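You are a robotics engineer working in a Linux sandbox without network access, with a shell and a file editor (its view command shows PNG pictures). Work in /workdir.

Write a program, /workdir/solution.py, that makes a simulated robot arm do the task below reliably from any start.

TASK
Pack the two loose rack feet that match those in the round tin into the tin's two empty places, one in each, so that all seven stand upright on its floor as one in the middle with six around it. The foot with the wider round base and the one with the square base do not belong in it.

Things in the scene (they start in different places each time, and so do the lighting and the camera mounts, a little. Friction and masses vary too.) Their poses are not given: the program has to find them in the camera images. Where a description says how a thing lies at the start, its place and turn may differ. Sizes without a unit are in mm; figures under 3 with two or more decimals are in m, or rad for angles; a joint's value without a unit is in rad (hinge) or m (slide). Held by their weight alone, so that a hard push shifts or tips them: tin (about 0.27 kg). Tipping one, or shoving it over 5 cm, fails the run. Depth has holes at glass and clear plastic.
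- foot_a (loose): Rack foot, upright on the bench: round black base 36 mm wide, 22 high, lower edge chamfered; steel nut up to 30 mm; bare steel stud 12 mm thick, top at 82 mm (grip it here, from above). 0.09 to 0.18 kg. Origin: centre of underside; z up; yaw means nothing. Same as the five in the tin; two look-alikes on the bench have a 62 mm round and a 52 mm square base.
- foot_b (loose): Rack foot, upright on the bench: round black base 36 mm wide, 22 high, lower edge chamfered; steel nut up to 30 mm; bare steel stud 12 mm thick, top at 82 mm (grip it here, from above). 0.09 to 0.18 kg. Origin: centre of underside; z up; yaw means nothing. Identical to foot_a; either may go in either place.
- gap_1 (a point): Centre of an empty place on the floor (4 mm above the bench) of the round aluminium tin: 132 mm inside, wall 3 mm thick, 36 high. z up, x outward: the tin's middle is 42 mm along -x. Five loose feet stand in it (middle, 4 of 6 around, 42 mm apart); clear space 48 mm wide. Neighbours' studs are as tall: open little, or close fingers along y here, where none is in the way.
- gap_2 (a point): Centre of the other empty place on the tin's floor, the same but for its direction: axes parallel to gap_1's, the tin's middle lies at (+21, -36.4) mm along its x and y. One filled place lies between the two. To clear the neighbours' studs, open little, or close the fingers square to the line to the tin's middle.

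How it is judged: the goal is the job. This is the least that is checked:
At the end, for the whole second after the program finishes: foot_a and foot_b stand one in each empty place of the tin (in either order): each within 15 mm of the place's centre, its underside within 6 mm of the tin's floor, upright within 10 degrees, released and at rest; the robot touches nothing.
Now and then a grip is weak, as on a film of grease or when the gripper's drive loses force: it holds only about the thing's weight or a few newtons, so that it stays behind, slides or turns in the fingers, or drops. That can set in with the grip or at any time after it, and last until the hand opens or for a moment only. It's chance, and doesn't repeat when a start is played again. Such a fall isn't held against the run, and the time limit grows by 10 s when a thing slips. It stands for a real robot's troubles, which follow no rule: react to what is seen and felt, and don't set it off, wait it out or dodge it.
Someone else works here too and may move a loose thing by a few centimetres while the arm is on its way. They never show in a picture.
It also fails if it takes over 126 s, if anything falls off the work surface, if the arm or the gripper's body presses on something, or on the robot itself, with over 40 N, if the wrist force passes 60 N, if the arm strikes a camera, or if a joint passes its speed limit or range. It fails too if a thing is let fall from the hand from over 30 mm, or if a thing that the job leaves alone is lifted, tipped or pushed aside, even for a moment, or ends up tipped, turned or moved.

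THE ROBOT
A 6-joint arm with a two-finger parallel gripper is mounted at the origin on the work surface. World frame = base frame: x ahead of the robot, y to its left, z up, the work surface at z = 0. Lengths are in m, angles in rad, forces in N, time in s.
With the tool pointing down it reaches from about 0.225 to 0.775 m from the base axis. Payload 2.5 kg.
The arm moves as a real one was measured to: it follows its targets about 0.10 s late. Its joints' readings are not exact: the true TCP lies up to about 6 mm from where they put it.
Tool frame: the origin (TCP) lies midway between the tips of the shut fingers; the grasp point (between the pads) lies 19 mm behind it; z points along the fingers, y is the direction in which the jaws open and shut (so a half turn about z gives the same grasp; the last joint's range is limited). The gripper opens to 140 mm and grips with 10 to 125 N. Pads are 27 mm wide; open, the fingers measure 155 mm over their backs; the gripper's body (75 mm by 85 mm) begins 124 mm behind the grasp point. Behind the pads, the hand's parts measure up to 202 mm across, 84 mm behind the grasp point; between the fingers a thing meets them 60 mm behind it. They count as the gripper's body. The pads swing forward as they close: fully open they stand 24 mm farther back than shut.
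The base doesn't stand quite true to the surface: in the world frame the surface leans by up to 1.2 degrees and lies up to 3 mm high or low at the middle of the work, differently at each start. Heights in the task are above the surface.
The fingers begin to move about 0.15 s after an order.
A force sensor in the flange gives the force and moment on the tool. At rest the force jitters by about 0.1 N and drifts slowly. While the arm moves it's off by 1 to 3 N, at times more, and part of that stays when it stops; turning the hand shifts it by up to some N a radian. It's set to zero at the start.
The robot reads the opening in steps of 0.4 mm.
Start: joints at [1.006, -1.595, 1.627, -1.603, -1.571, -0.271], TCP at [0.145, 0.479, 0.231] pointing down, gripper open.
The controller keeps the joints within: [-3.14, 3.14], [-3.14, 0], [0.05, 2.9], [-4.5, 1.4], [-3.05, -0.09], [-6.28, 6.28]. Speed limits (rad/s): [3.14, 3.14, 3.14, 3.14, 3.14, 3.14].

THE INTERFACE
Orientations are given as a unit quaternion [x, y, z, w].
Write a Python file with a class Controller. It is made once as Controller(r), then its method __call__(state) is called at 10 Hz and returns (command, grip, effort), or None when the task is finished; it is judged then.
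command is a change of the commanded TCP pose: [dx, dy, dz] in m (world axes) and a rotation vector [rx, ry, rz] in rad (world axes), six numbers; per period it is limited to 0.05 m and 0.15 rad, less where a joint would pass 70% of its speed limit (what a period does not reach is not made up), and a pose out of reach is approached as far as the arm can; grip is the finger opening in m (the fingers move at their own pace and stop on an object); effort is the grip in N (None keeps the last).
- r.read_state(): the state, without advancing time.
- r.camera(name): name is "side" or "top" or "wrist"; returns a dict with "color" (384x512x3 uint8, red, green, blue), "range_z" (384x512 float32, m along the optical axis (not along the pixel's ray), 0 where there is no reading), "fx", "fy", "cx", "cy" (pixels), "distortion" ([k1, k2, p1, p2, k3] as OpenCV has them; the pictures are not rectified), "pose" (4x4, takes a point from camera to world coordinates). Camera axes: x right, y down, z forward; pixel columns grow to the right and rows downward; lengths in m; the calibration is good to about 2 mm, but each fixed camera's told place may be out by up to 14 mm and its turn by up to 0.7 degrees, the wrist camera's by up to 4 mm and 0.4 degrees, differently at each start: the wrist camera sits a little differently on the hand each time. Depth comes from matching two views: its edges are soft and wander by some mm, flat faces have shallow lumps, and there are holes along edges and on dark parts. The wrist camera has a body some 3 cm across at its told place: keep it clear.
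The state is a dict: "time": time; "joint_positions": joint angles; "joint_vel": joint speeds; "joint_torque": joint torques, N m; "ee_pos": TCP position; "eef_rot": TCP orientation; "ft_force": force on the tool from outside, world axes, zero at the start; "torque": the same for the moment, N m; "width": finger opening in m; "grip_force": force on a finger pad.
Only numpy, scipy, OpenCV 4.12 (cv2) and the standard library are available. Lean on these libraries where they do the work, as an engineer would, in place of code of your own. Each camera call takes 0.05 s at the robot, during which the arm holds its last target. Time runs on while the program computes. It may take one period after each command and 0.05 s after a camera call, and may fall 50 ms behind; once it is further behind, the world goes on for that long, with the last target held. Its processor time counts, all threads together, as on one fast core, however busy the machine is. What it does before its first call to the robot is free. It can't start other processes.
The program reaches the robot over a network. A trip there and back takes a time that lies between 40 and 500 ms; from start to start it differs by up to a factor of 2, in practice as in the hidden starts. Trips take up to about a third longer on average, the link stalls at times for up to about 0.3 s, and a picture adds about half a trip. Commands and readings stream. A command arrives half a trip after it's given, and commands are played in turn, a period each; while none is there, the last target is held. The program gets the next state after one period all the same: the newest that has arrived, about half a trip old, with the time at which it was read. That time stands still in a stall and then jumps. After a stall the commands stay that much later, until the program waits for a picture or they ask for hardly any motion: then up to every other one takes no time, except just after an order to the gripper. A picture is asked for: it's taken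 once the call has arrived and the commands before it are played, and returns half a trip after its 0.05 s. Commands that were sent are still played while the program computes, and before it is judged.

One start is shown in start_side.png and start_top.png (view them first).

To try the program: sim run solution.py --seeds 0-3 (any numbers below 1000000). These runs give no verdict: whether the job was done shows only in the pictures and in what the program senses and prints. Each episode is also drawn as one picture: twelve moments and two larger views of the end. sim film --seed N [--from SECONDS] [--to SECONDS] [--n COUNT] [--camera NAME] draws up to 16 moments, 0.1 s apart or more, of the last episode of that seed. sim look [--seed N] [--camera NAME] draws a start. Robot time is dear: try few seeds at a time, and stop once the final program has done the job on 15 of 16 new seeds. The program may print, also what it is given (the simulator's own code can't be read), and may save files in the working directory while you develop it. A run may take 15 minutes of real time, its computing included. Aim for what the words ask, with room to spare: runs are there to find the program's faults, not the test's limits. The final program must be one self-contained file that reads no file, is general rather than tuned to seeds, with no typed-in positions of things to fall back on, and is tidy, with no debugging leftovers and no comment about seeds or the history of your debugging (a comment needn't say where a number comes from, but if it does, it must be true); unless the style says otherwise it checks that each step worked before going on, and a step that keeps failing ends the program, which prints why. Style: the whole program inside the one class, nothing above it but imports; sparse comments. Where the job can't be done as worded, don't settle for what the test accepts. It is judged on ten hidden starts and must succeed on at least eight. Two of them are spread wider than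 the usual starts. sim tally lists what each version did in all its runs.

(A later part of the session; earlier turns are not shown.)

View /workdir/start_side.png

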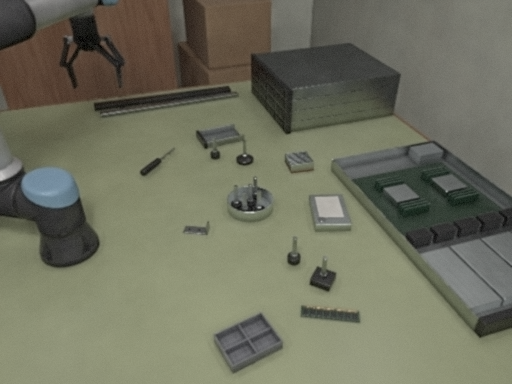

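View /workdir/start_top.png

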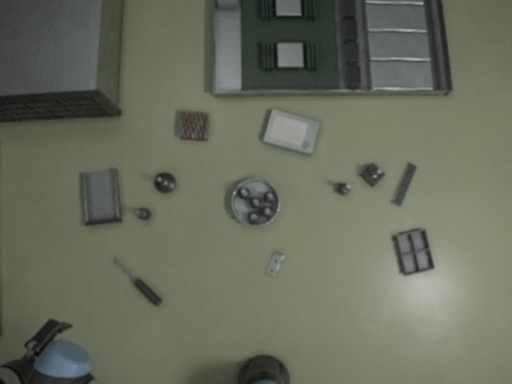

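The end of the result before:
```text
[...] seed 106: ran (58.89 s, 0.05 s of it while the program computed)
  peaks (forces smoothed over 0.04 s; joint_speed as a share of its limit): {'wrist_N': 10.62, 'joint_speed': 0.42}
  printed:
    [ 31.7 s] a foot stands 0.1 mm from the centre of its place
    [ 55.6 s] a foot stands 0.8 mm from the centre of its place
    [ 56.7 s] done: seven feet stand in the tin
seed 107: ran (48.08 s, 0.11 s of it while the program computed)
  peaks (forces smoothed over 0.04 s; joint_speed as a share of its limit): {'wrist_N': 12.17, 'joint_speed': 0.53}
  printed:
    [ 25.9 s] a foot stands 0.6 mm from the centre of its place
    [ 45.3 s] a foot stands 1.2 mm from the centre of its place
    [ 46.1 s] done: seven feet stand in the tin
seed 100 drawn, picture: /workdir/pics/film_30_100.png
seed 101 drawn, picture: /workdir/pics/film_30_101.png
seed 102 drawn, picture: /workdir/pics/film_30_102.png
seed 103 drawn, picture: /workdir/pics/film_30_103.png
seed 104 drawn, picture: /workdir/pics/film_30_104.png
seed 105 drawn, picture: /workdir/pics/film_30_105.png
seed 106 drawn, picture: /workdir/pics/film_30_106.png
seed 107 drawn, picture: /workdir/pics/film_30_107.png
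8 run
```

```bash
cd /workdir; sim run solution.py --seeds 108-115; python3 -c "
import cv2,glob,numpy as np
for n,r in (('e1',range(100,108)),('e2',range(108,116))):
  I=[cv2.resize(cv2.imread(glob.glob(f'pics/film_*_{s}.png')[0])[675:],None,fx=.8,fy=.8) for s in r]
  cv2.imwrite(n+'.png',np.vstack([np.hstack(I[i:i+2]) for i in range(0,8,2)]))
"
```

View /workdir/e1.png

View /workdir/e2.png

```text
seed 108: ran (52.4 s, 0.19 s of it while the program computed)
  peaks (forces smoothed over 0.04 s; joint_speed as a share of its limit): {'wrist_N': 12.52, 'joint_speed': 0.37}; upsets: ['foot_a was moved 27 mm at 29.3 s']
  printed:
    [ 27.4 s] a foot stands 0.6 mm from the centre of its place
    [ 49.2 s] a foot stands 0.9 mm from the centre of its place
    [ 50.3 s] done: seven feet stand in the tin
seed 109: ran (58.41 s, 0.17 s of it while the program computed)
  peaks (forces smoothed over 0.04 s; joint_speed as a share of its limit): {'wrist_N': 16.11, 'joint_speed': 0.37}
  printed:
    [ 17.8 s] the grip is weak
    [ 33.6 s] a foot stands 0.7 mm from the centre of its place
    [ 55.3 s] a foot stands 0.4 mm from the centre of its place
    [ 56.3 s] done: seven feet stand in the tin
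seed 110: ran (55.89 s, 0.28 s of it while the program computed)
  peaks (forces smoothed over 0.04 s; joint_speed as a share of its limit): {'wrist_N': 12.09, 'joint_speed': 0.37}
  printed:
    [ 28.6 s] a foot stands 0.6 mm from the centre of its place
    [ 52.7 s] a foot stands 0.8 mm from the centre of its place
    [ 53.7 s] done: seven feet stand in the tin
seed 111: ran (56.64 s, 0.17 s of it while the program computed)
  peaks (forces smoothed over 0.04 s; joint_speed as a share of its limit): {'wrist_N': 13.67, 'joint_speed': 0.56}
  printed:
    [ 15.6 s] packing a foot: the foot has slid or turned in the fingers
    [ 35.1 s] a foot stands 0.7 mm from the centre of its place
    [ 54.0 s] a foot stands 0.5 mm from the centre of its place
    [ 54.8 s] done: seven feet stand in the tin
seed 112: ran (47.29 s, 0.06 s of it while the program computed)
  peaks (forces smoothed over 0.04 s; joint_speed as a share of its limit): {'wrist_N': 15.65, 'joint_speed': 0.54}
  printed:
    [ 25.7 s] a foot stands 1.0 mm from the centre of its place
    [ 44.7 s] a foot stands 0.5 mm from the centre of its place
    [ 45.4 s] done: seven feet stand in the tin
seed 113: ran (50.33 s, 0.05 s of it while the program computed)
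  peaks (forces smoothed over 0.04 s; joint_speed as a share of its limit): {'wrist_N': 18.46, 'joint_speed': 0.47}
  printed:
    [ 26.6 s] a foot stands 0.5 mm from the centre of its place
    [ 47.2 s] a foot stands 0.7 mm from the centre of its place
    [ 48.3 s] done: seven feet stand in the tin
seed 114: ran (53.9 s, 0.21 s of it while the program computed)
  peaks (forces smoothed over 0.04 s; joint_speed as a share of its limit): {'wrist_N': 11.31, 'joint_speed': 0.37}
  printed:
    [ 28.8 s] a foot stands 0.2 mm from the centre of its place
    [ 50.8 s] a foot stands 0.3 mm from the centre of its place
    [ 51.8 s] done: seven feet stand in the tin
seed 115: ran (54.97 s, 0.07 s of it while the program computed)
  peaks (forces smoothed over 0.04 s; joint_speed as a share of its limit): {'wrist_N': 15.26, 'joint_speed': 0.53}
  printed:
    [ 29.0 s] a foot stands 0.7 mm from the centre of its place
    [ 51.6 s] a foot stands 1.1 mm from the centre of its place
    [ 52.7 s] done: seven feet stand in the tin
seed 108 drawn, picture: /workdir/pics/film_38_108.png
seed 109 drawn, picture: /workdir/pics/film_38_109.png
seed 110 drawn, picture: /workdir/pics/film_38_110.png
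seed 111 drawn, picture: /workdir/pics/film_38_111.png
seed 112 drawn, picture: /workdir/pics/film_38_112.png
seed 113 drawn, picture: /workdir/pics/film_38_113.png
seed 114 drawn, picture: /workdir/pics/film_38_114.png
seed 115 drawn, picture: /workdir/pics/film_38_115.png
8 run
```

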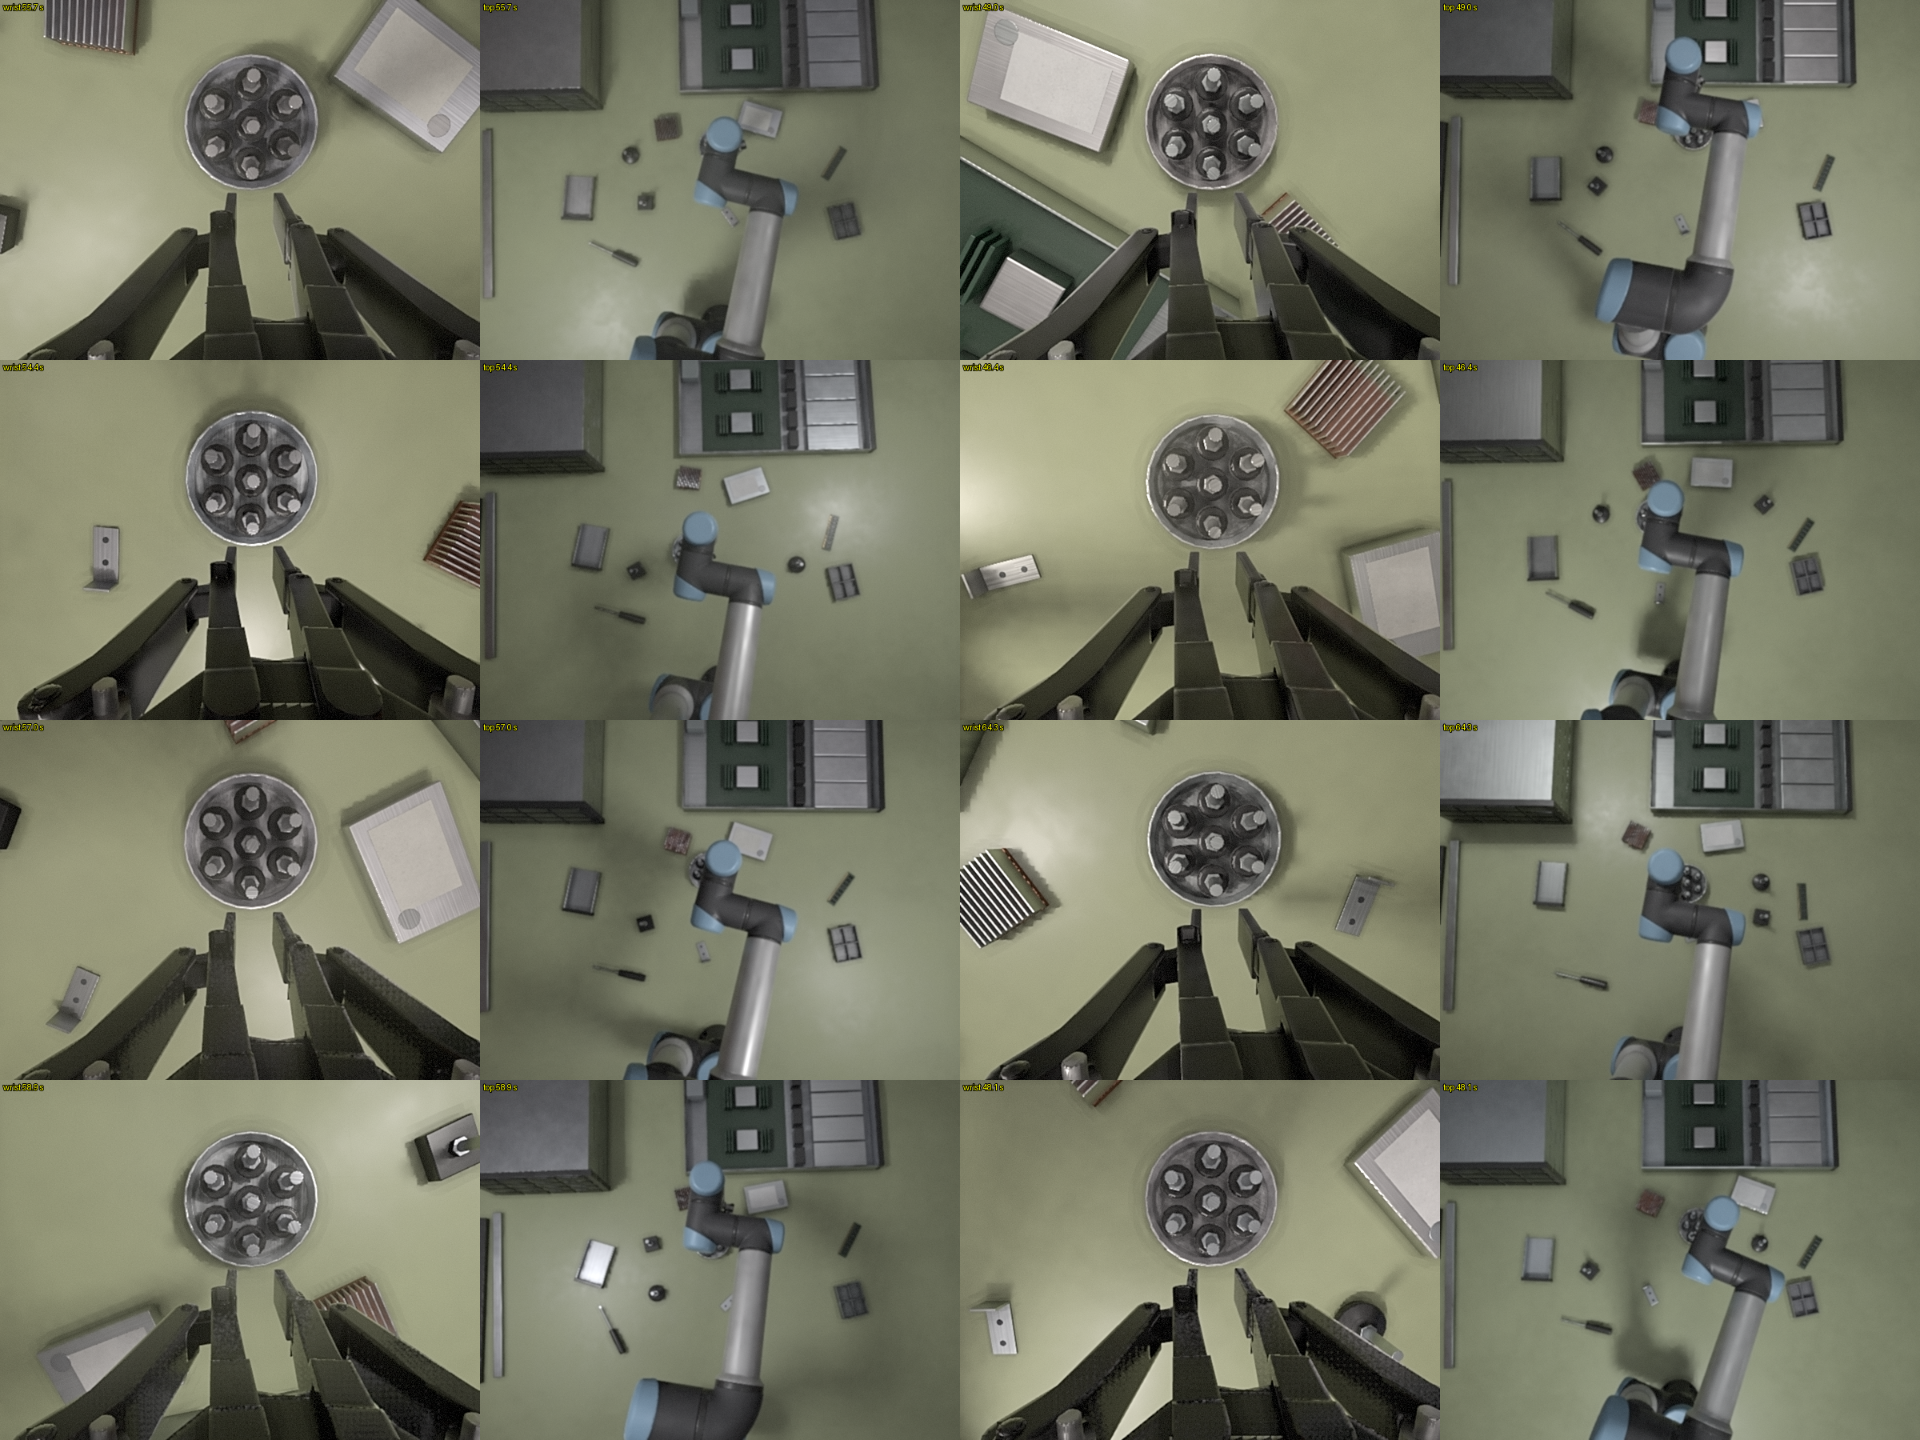

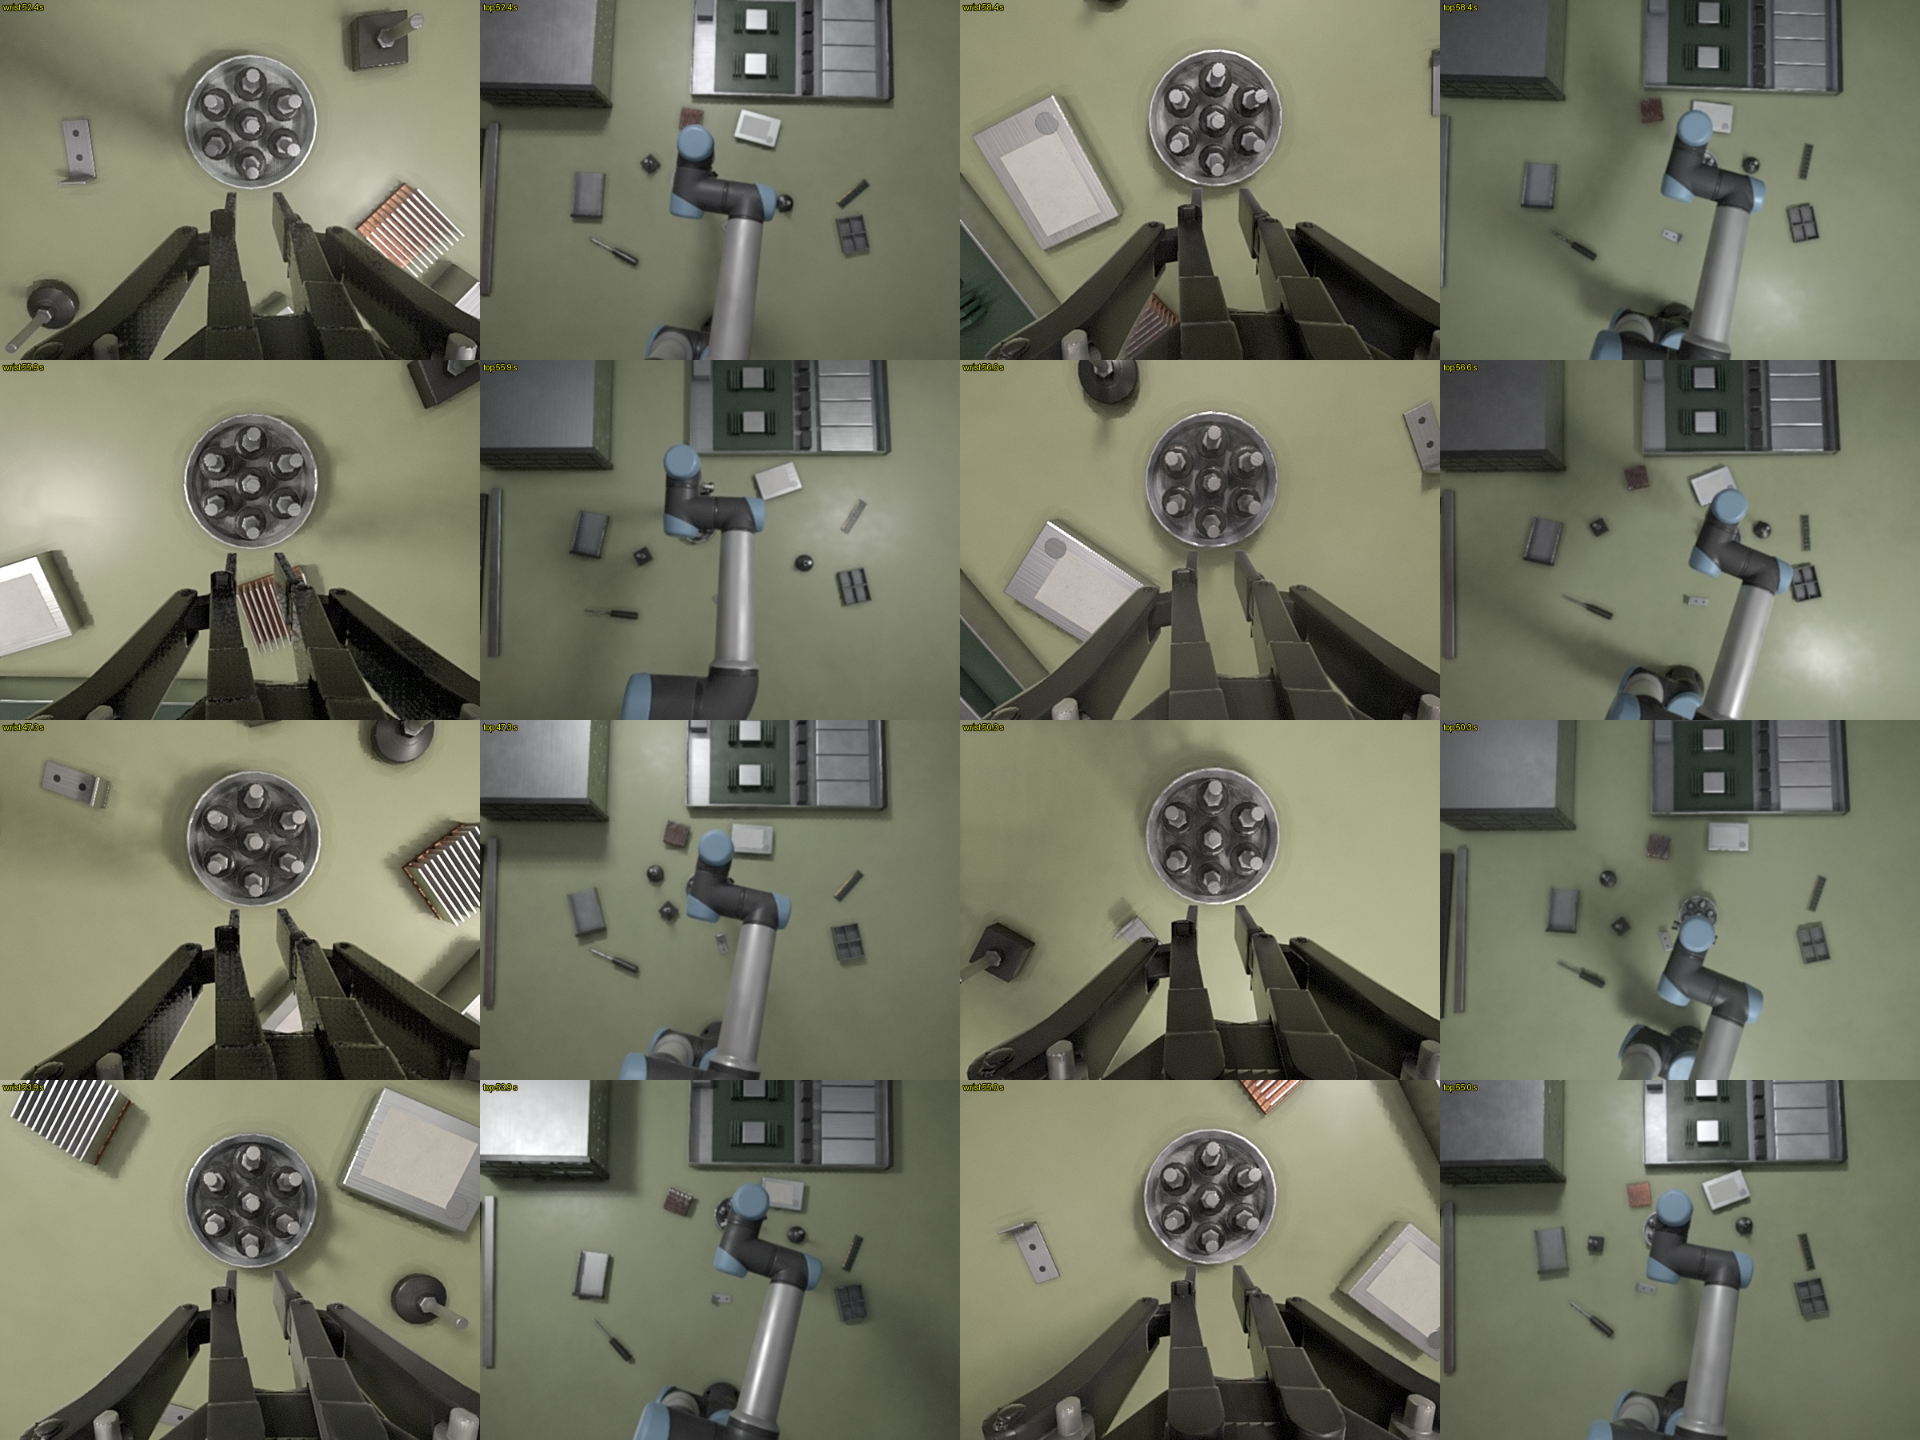

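```bash
cd /workdir; sim film --seed 105 --from 13 --to 20 --n 8 --camera wrist; sim film --seed 111 --from 13 --to 20 --n 8 --camera wrist; python3 - <<'E'
import cv2,glob,subprocess,numpy as np
I=[]
for s in range(100,116):
    p=subprocess.run(['sim','look','--seed',str(s),'--camera','top'],capture_output=True,text=True).stdout.split()[-1]
    a=cv2.imread(p,0); b=cv2.resize(cv2.imread(glob.glob(f'pics/film_*_{s}.png')[0],0)[675:,600:],(512,384),interpolation=cv2.INTER_AREA)
    I.append(np.dstack([a,a,b])[70:320,40:480])
cv2.imwrite('e1.png',cv2.convertScaleAbs(np.vstack([np.hstack(I[i:i+4]) for i in range(0,16,4)]),alpha=1.5))
cv2.imwrite('e2.png',np.vstack([cv2.imread(glob.glob(f'pics/part_*_{s}.png')[0]) for s in(105,111)]))
E
sim tally; awk 'length>100' solution.py; grep -n -i -E "seed|debug|pickle|open\(" solution.py
```

View /workdir/e1.png

View /workdir/e2.png

```text
picture: /workdir/pics/part_4_105.png
picture: /workdir/pics/part_5_111.png
version 1, p0.py: 2 runs, on seeds 0-1; peak wrist force 0 N, highest fall 0 mm, largest shift of a thing to be left alone 0 mm
version 2, p1.py: 2 runs, on seeds 0-1; peak wrist force 22 N, highest fall 0 mm, largest shift of a thing to be left alone 0 mm
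version 3, dev.py: 4 runs, on seeds 2-5; peak wrist force 18 N, highest fall 0 mm, largest shift of a thing to be left alone 0 mm
version 4, dev_topple.py: 1 runs, on seeds 4; peak wrist force 57 N, highest fall 4 mm, largest shift of a thing to be left alone 0 mm
version 5, dev.py: 6 runs, on seeds 6-11; peak wrist force 26 N, highest fall 0 mm, largest shift of a thing to be left alone 0 mm
version 6, dev_topple.py: 2 runs, on seeds 5-6; peak wrist force 24 N, highest fall 13 mm, largest shift of a thing to be left alone 0 mm
version 7, dev_s1.py: 1 runs, on seeds 3; peak wrist force 63 N, highest fall 42 mm, largest shift of a thing to be left alone 2 mm
version 8, dev_s2.py: 1 runs, on seeds 7; peak wrist force 60 N, highest fall 22 mm, largest shift of a thing to be left alone 0 mm
version 9, dev_s1.py: 1 runs, on seeds 3; peak wrist force 14 N, highest fall 6 mm, largest shift of a thing to be left alone 0 mm
version 10, dev_s2.py: 1 runs, on seeds 7; peak wrist force 56 N, highest fall 25 mm, largest shift of a thing to be left alone 3 mm
version 11, dev_s2.py: 1 runs, on seeds 7; peak wrist force 60 N, highest fall 26 mm, largest shift of a thing to be left alone 0 mm
version 12, solution.py as it stands: 16 runs, on seeds 100-115; peak wrist force 19 N, highest fall 0 mm, largest shift of a thing to be left alone 0 mm
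```

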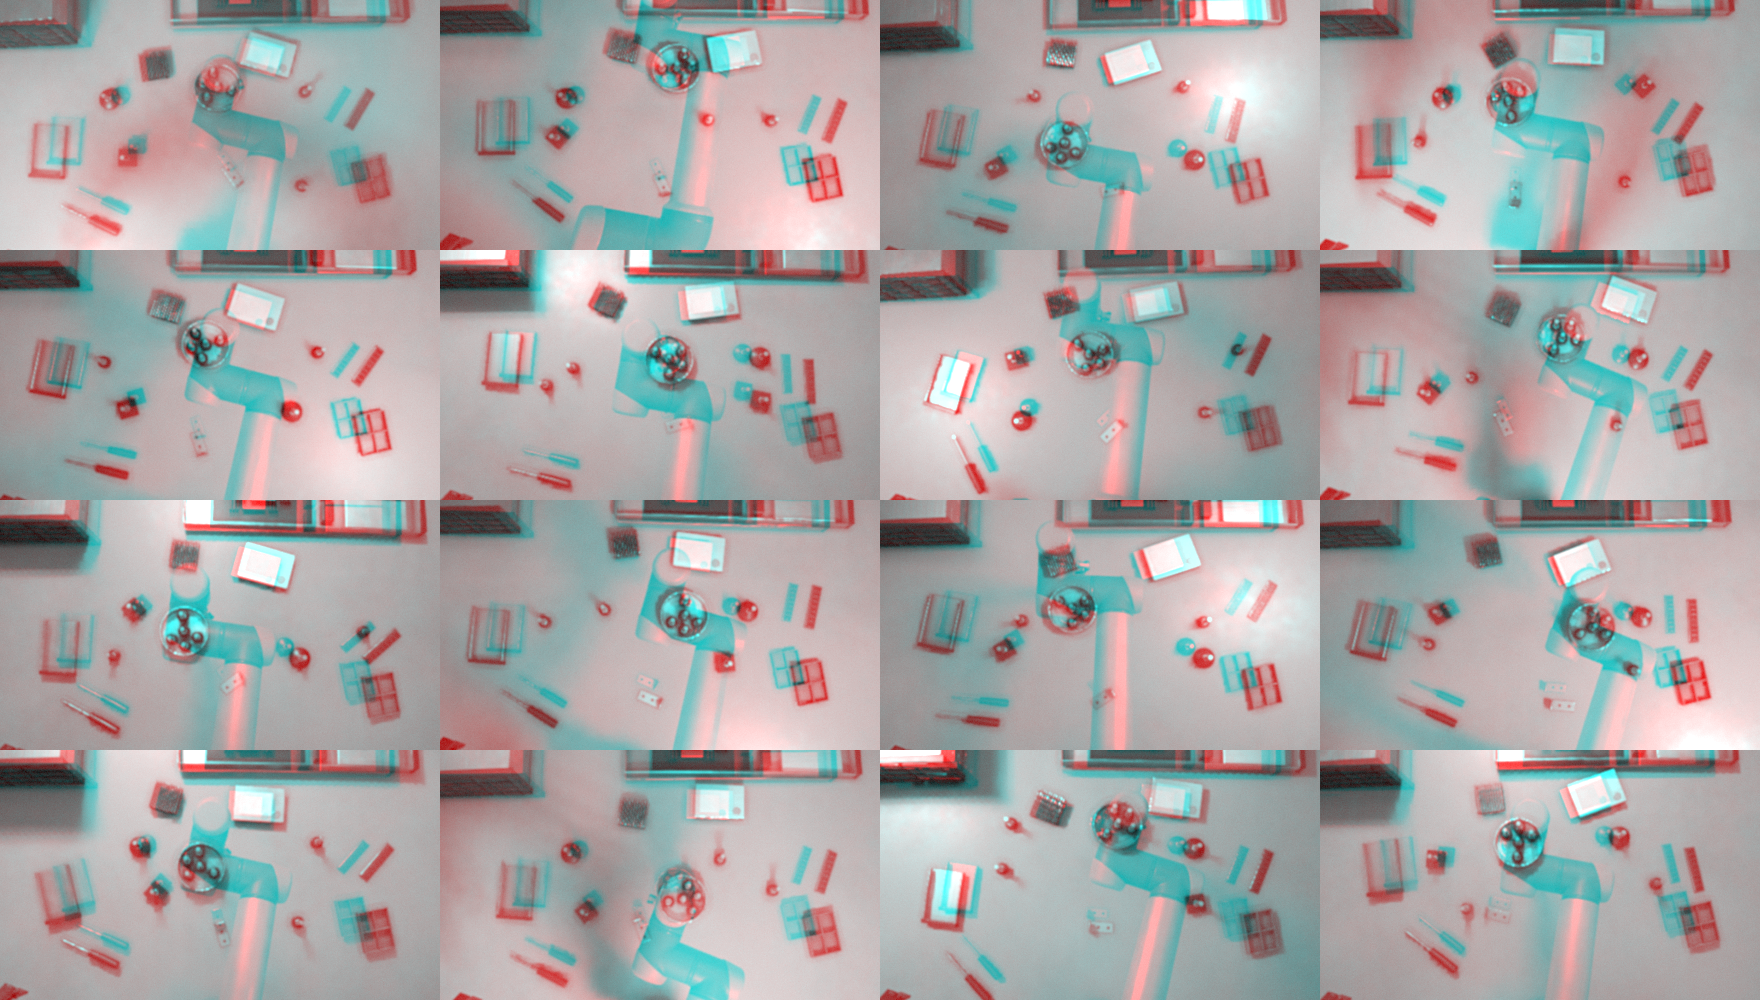

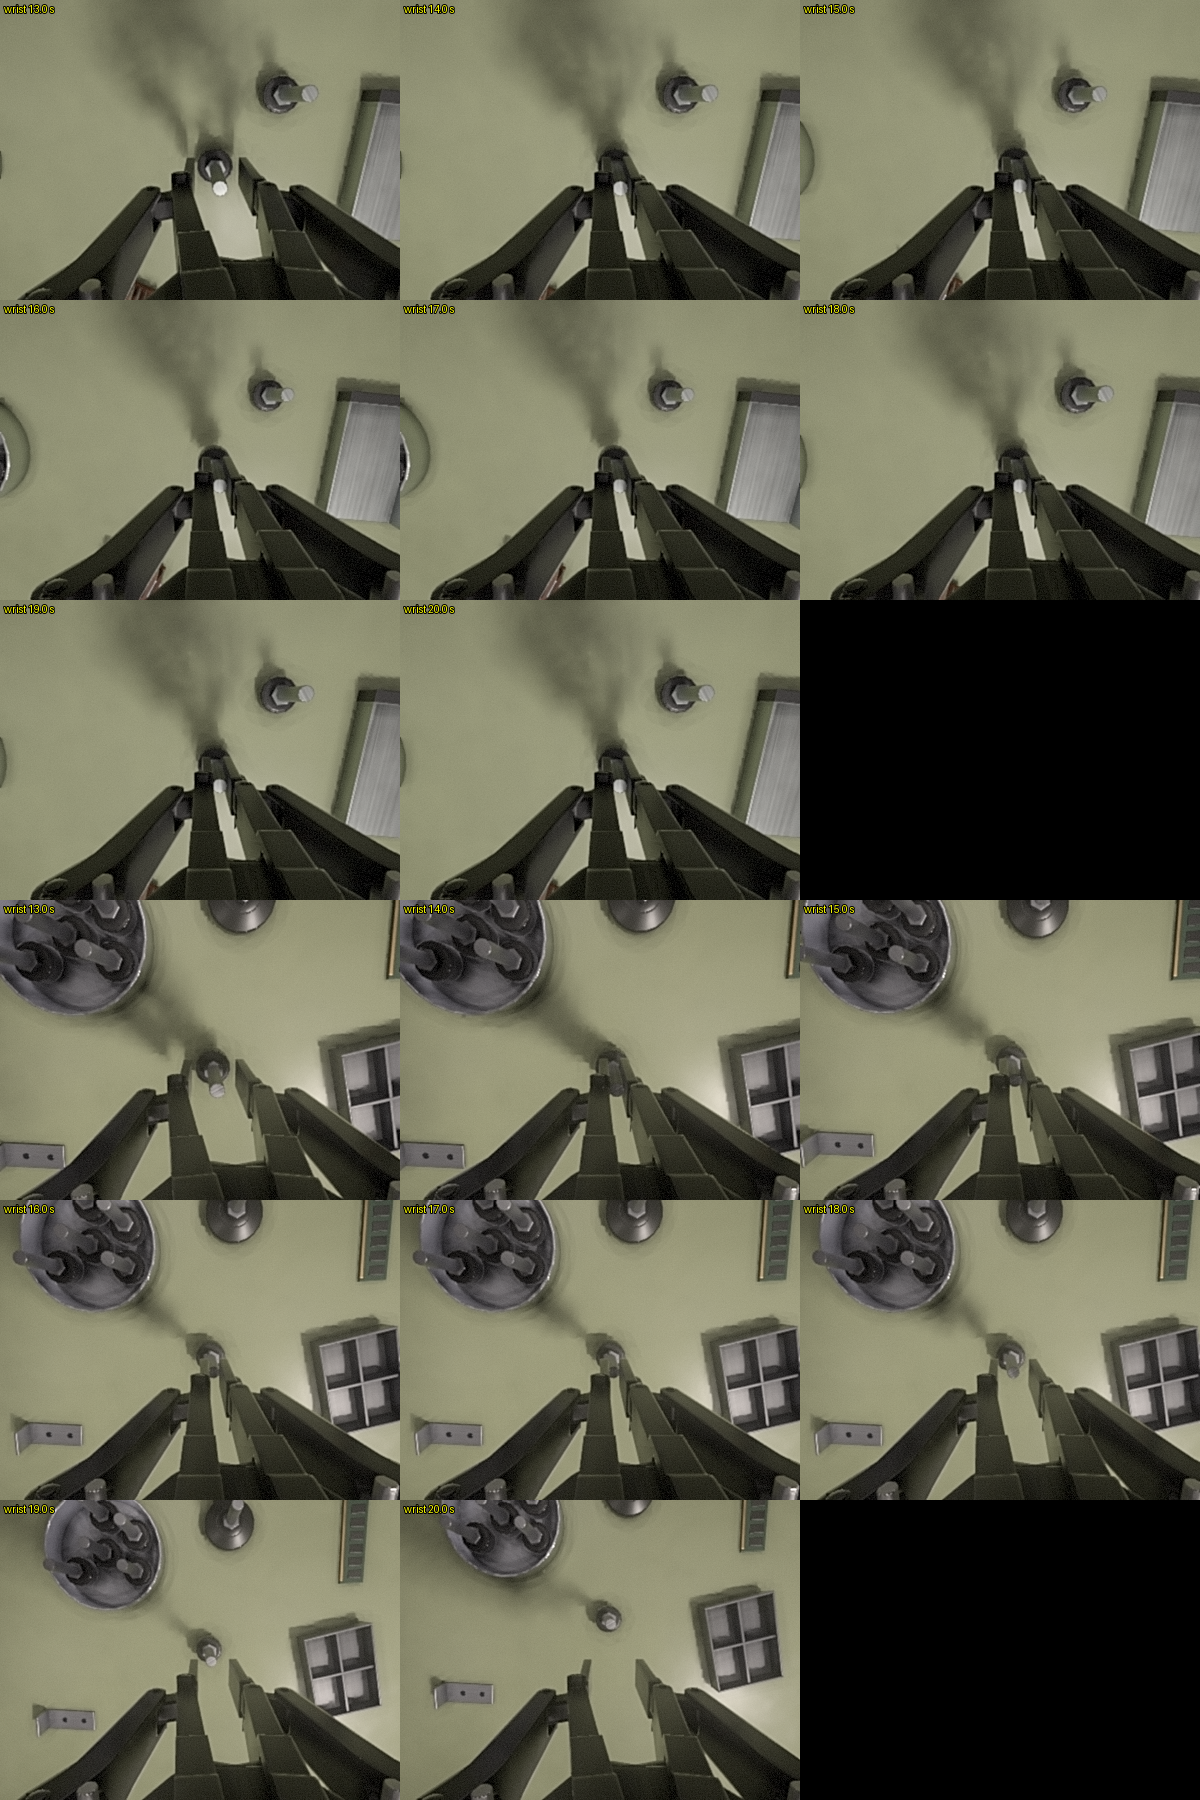

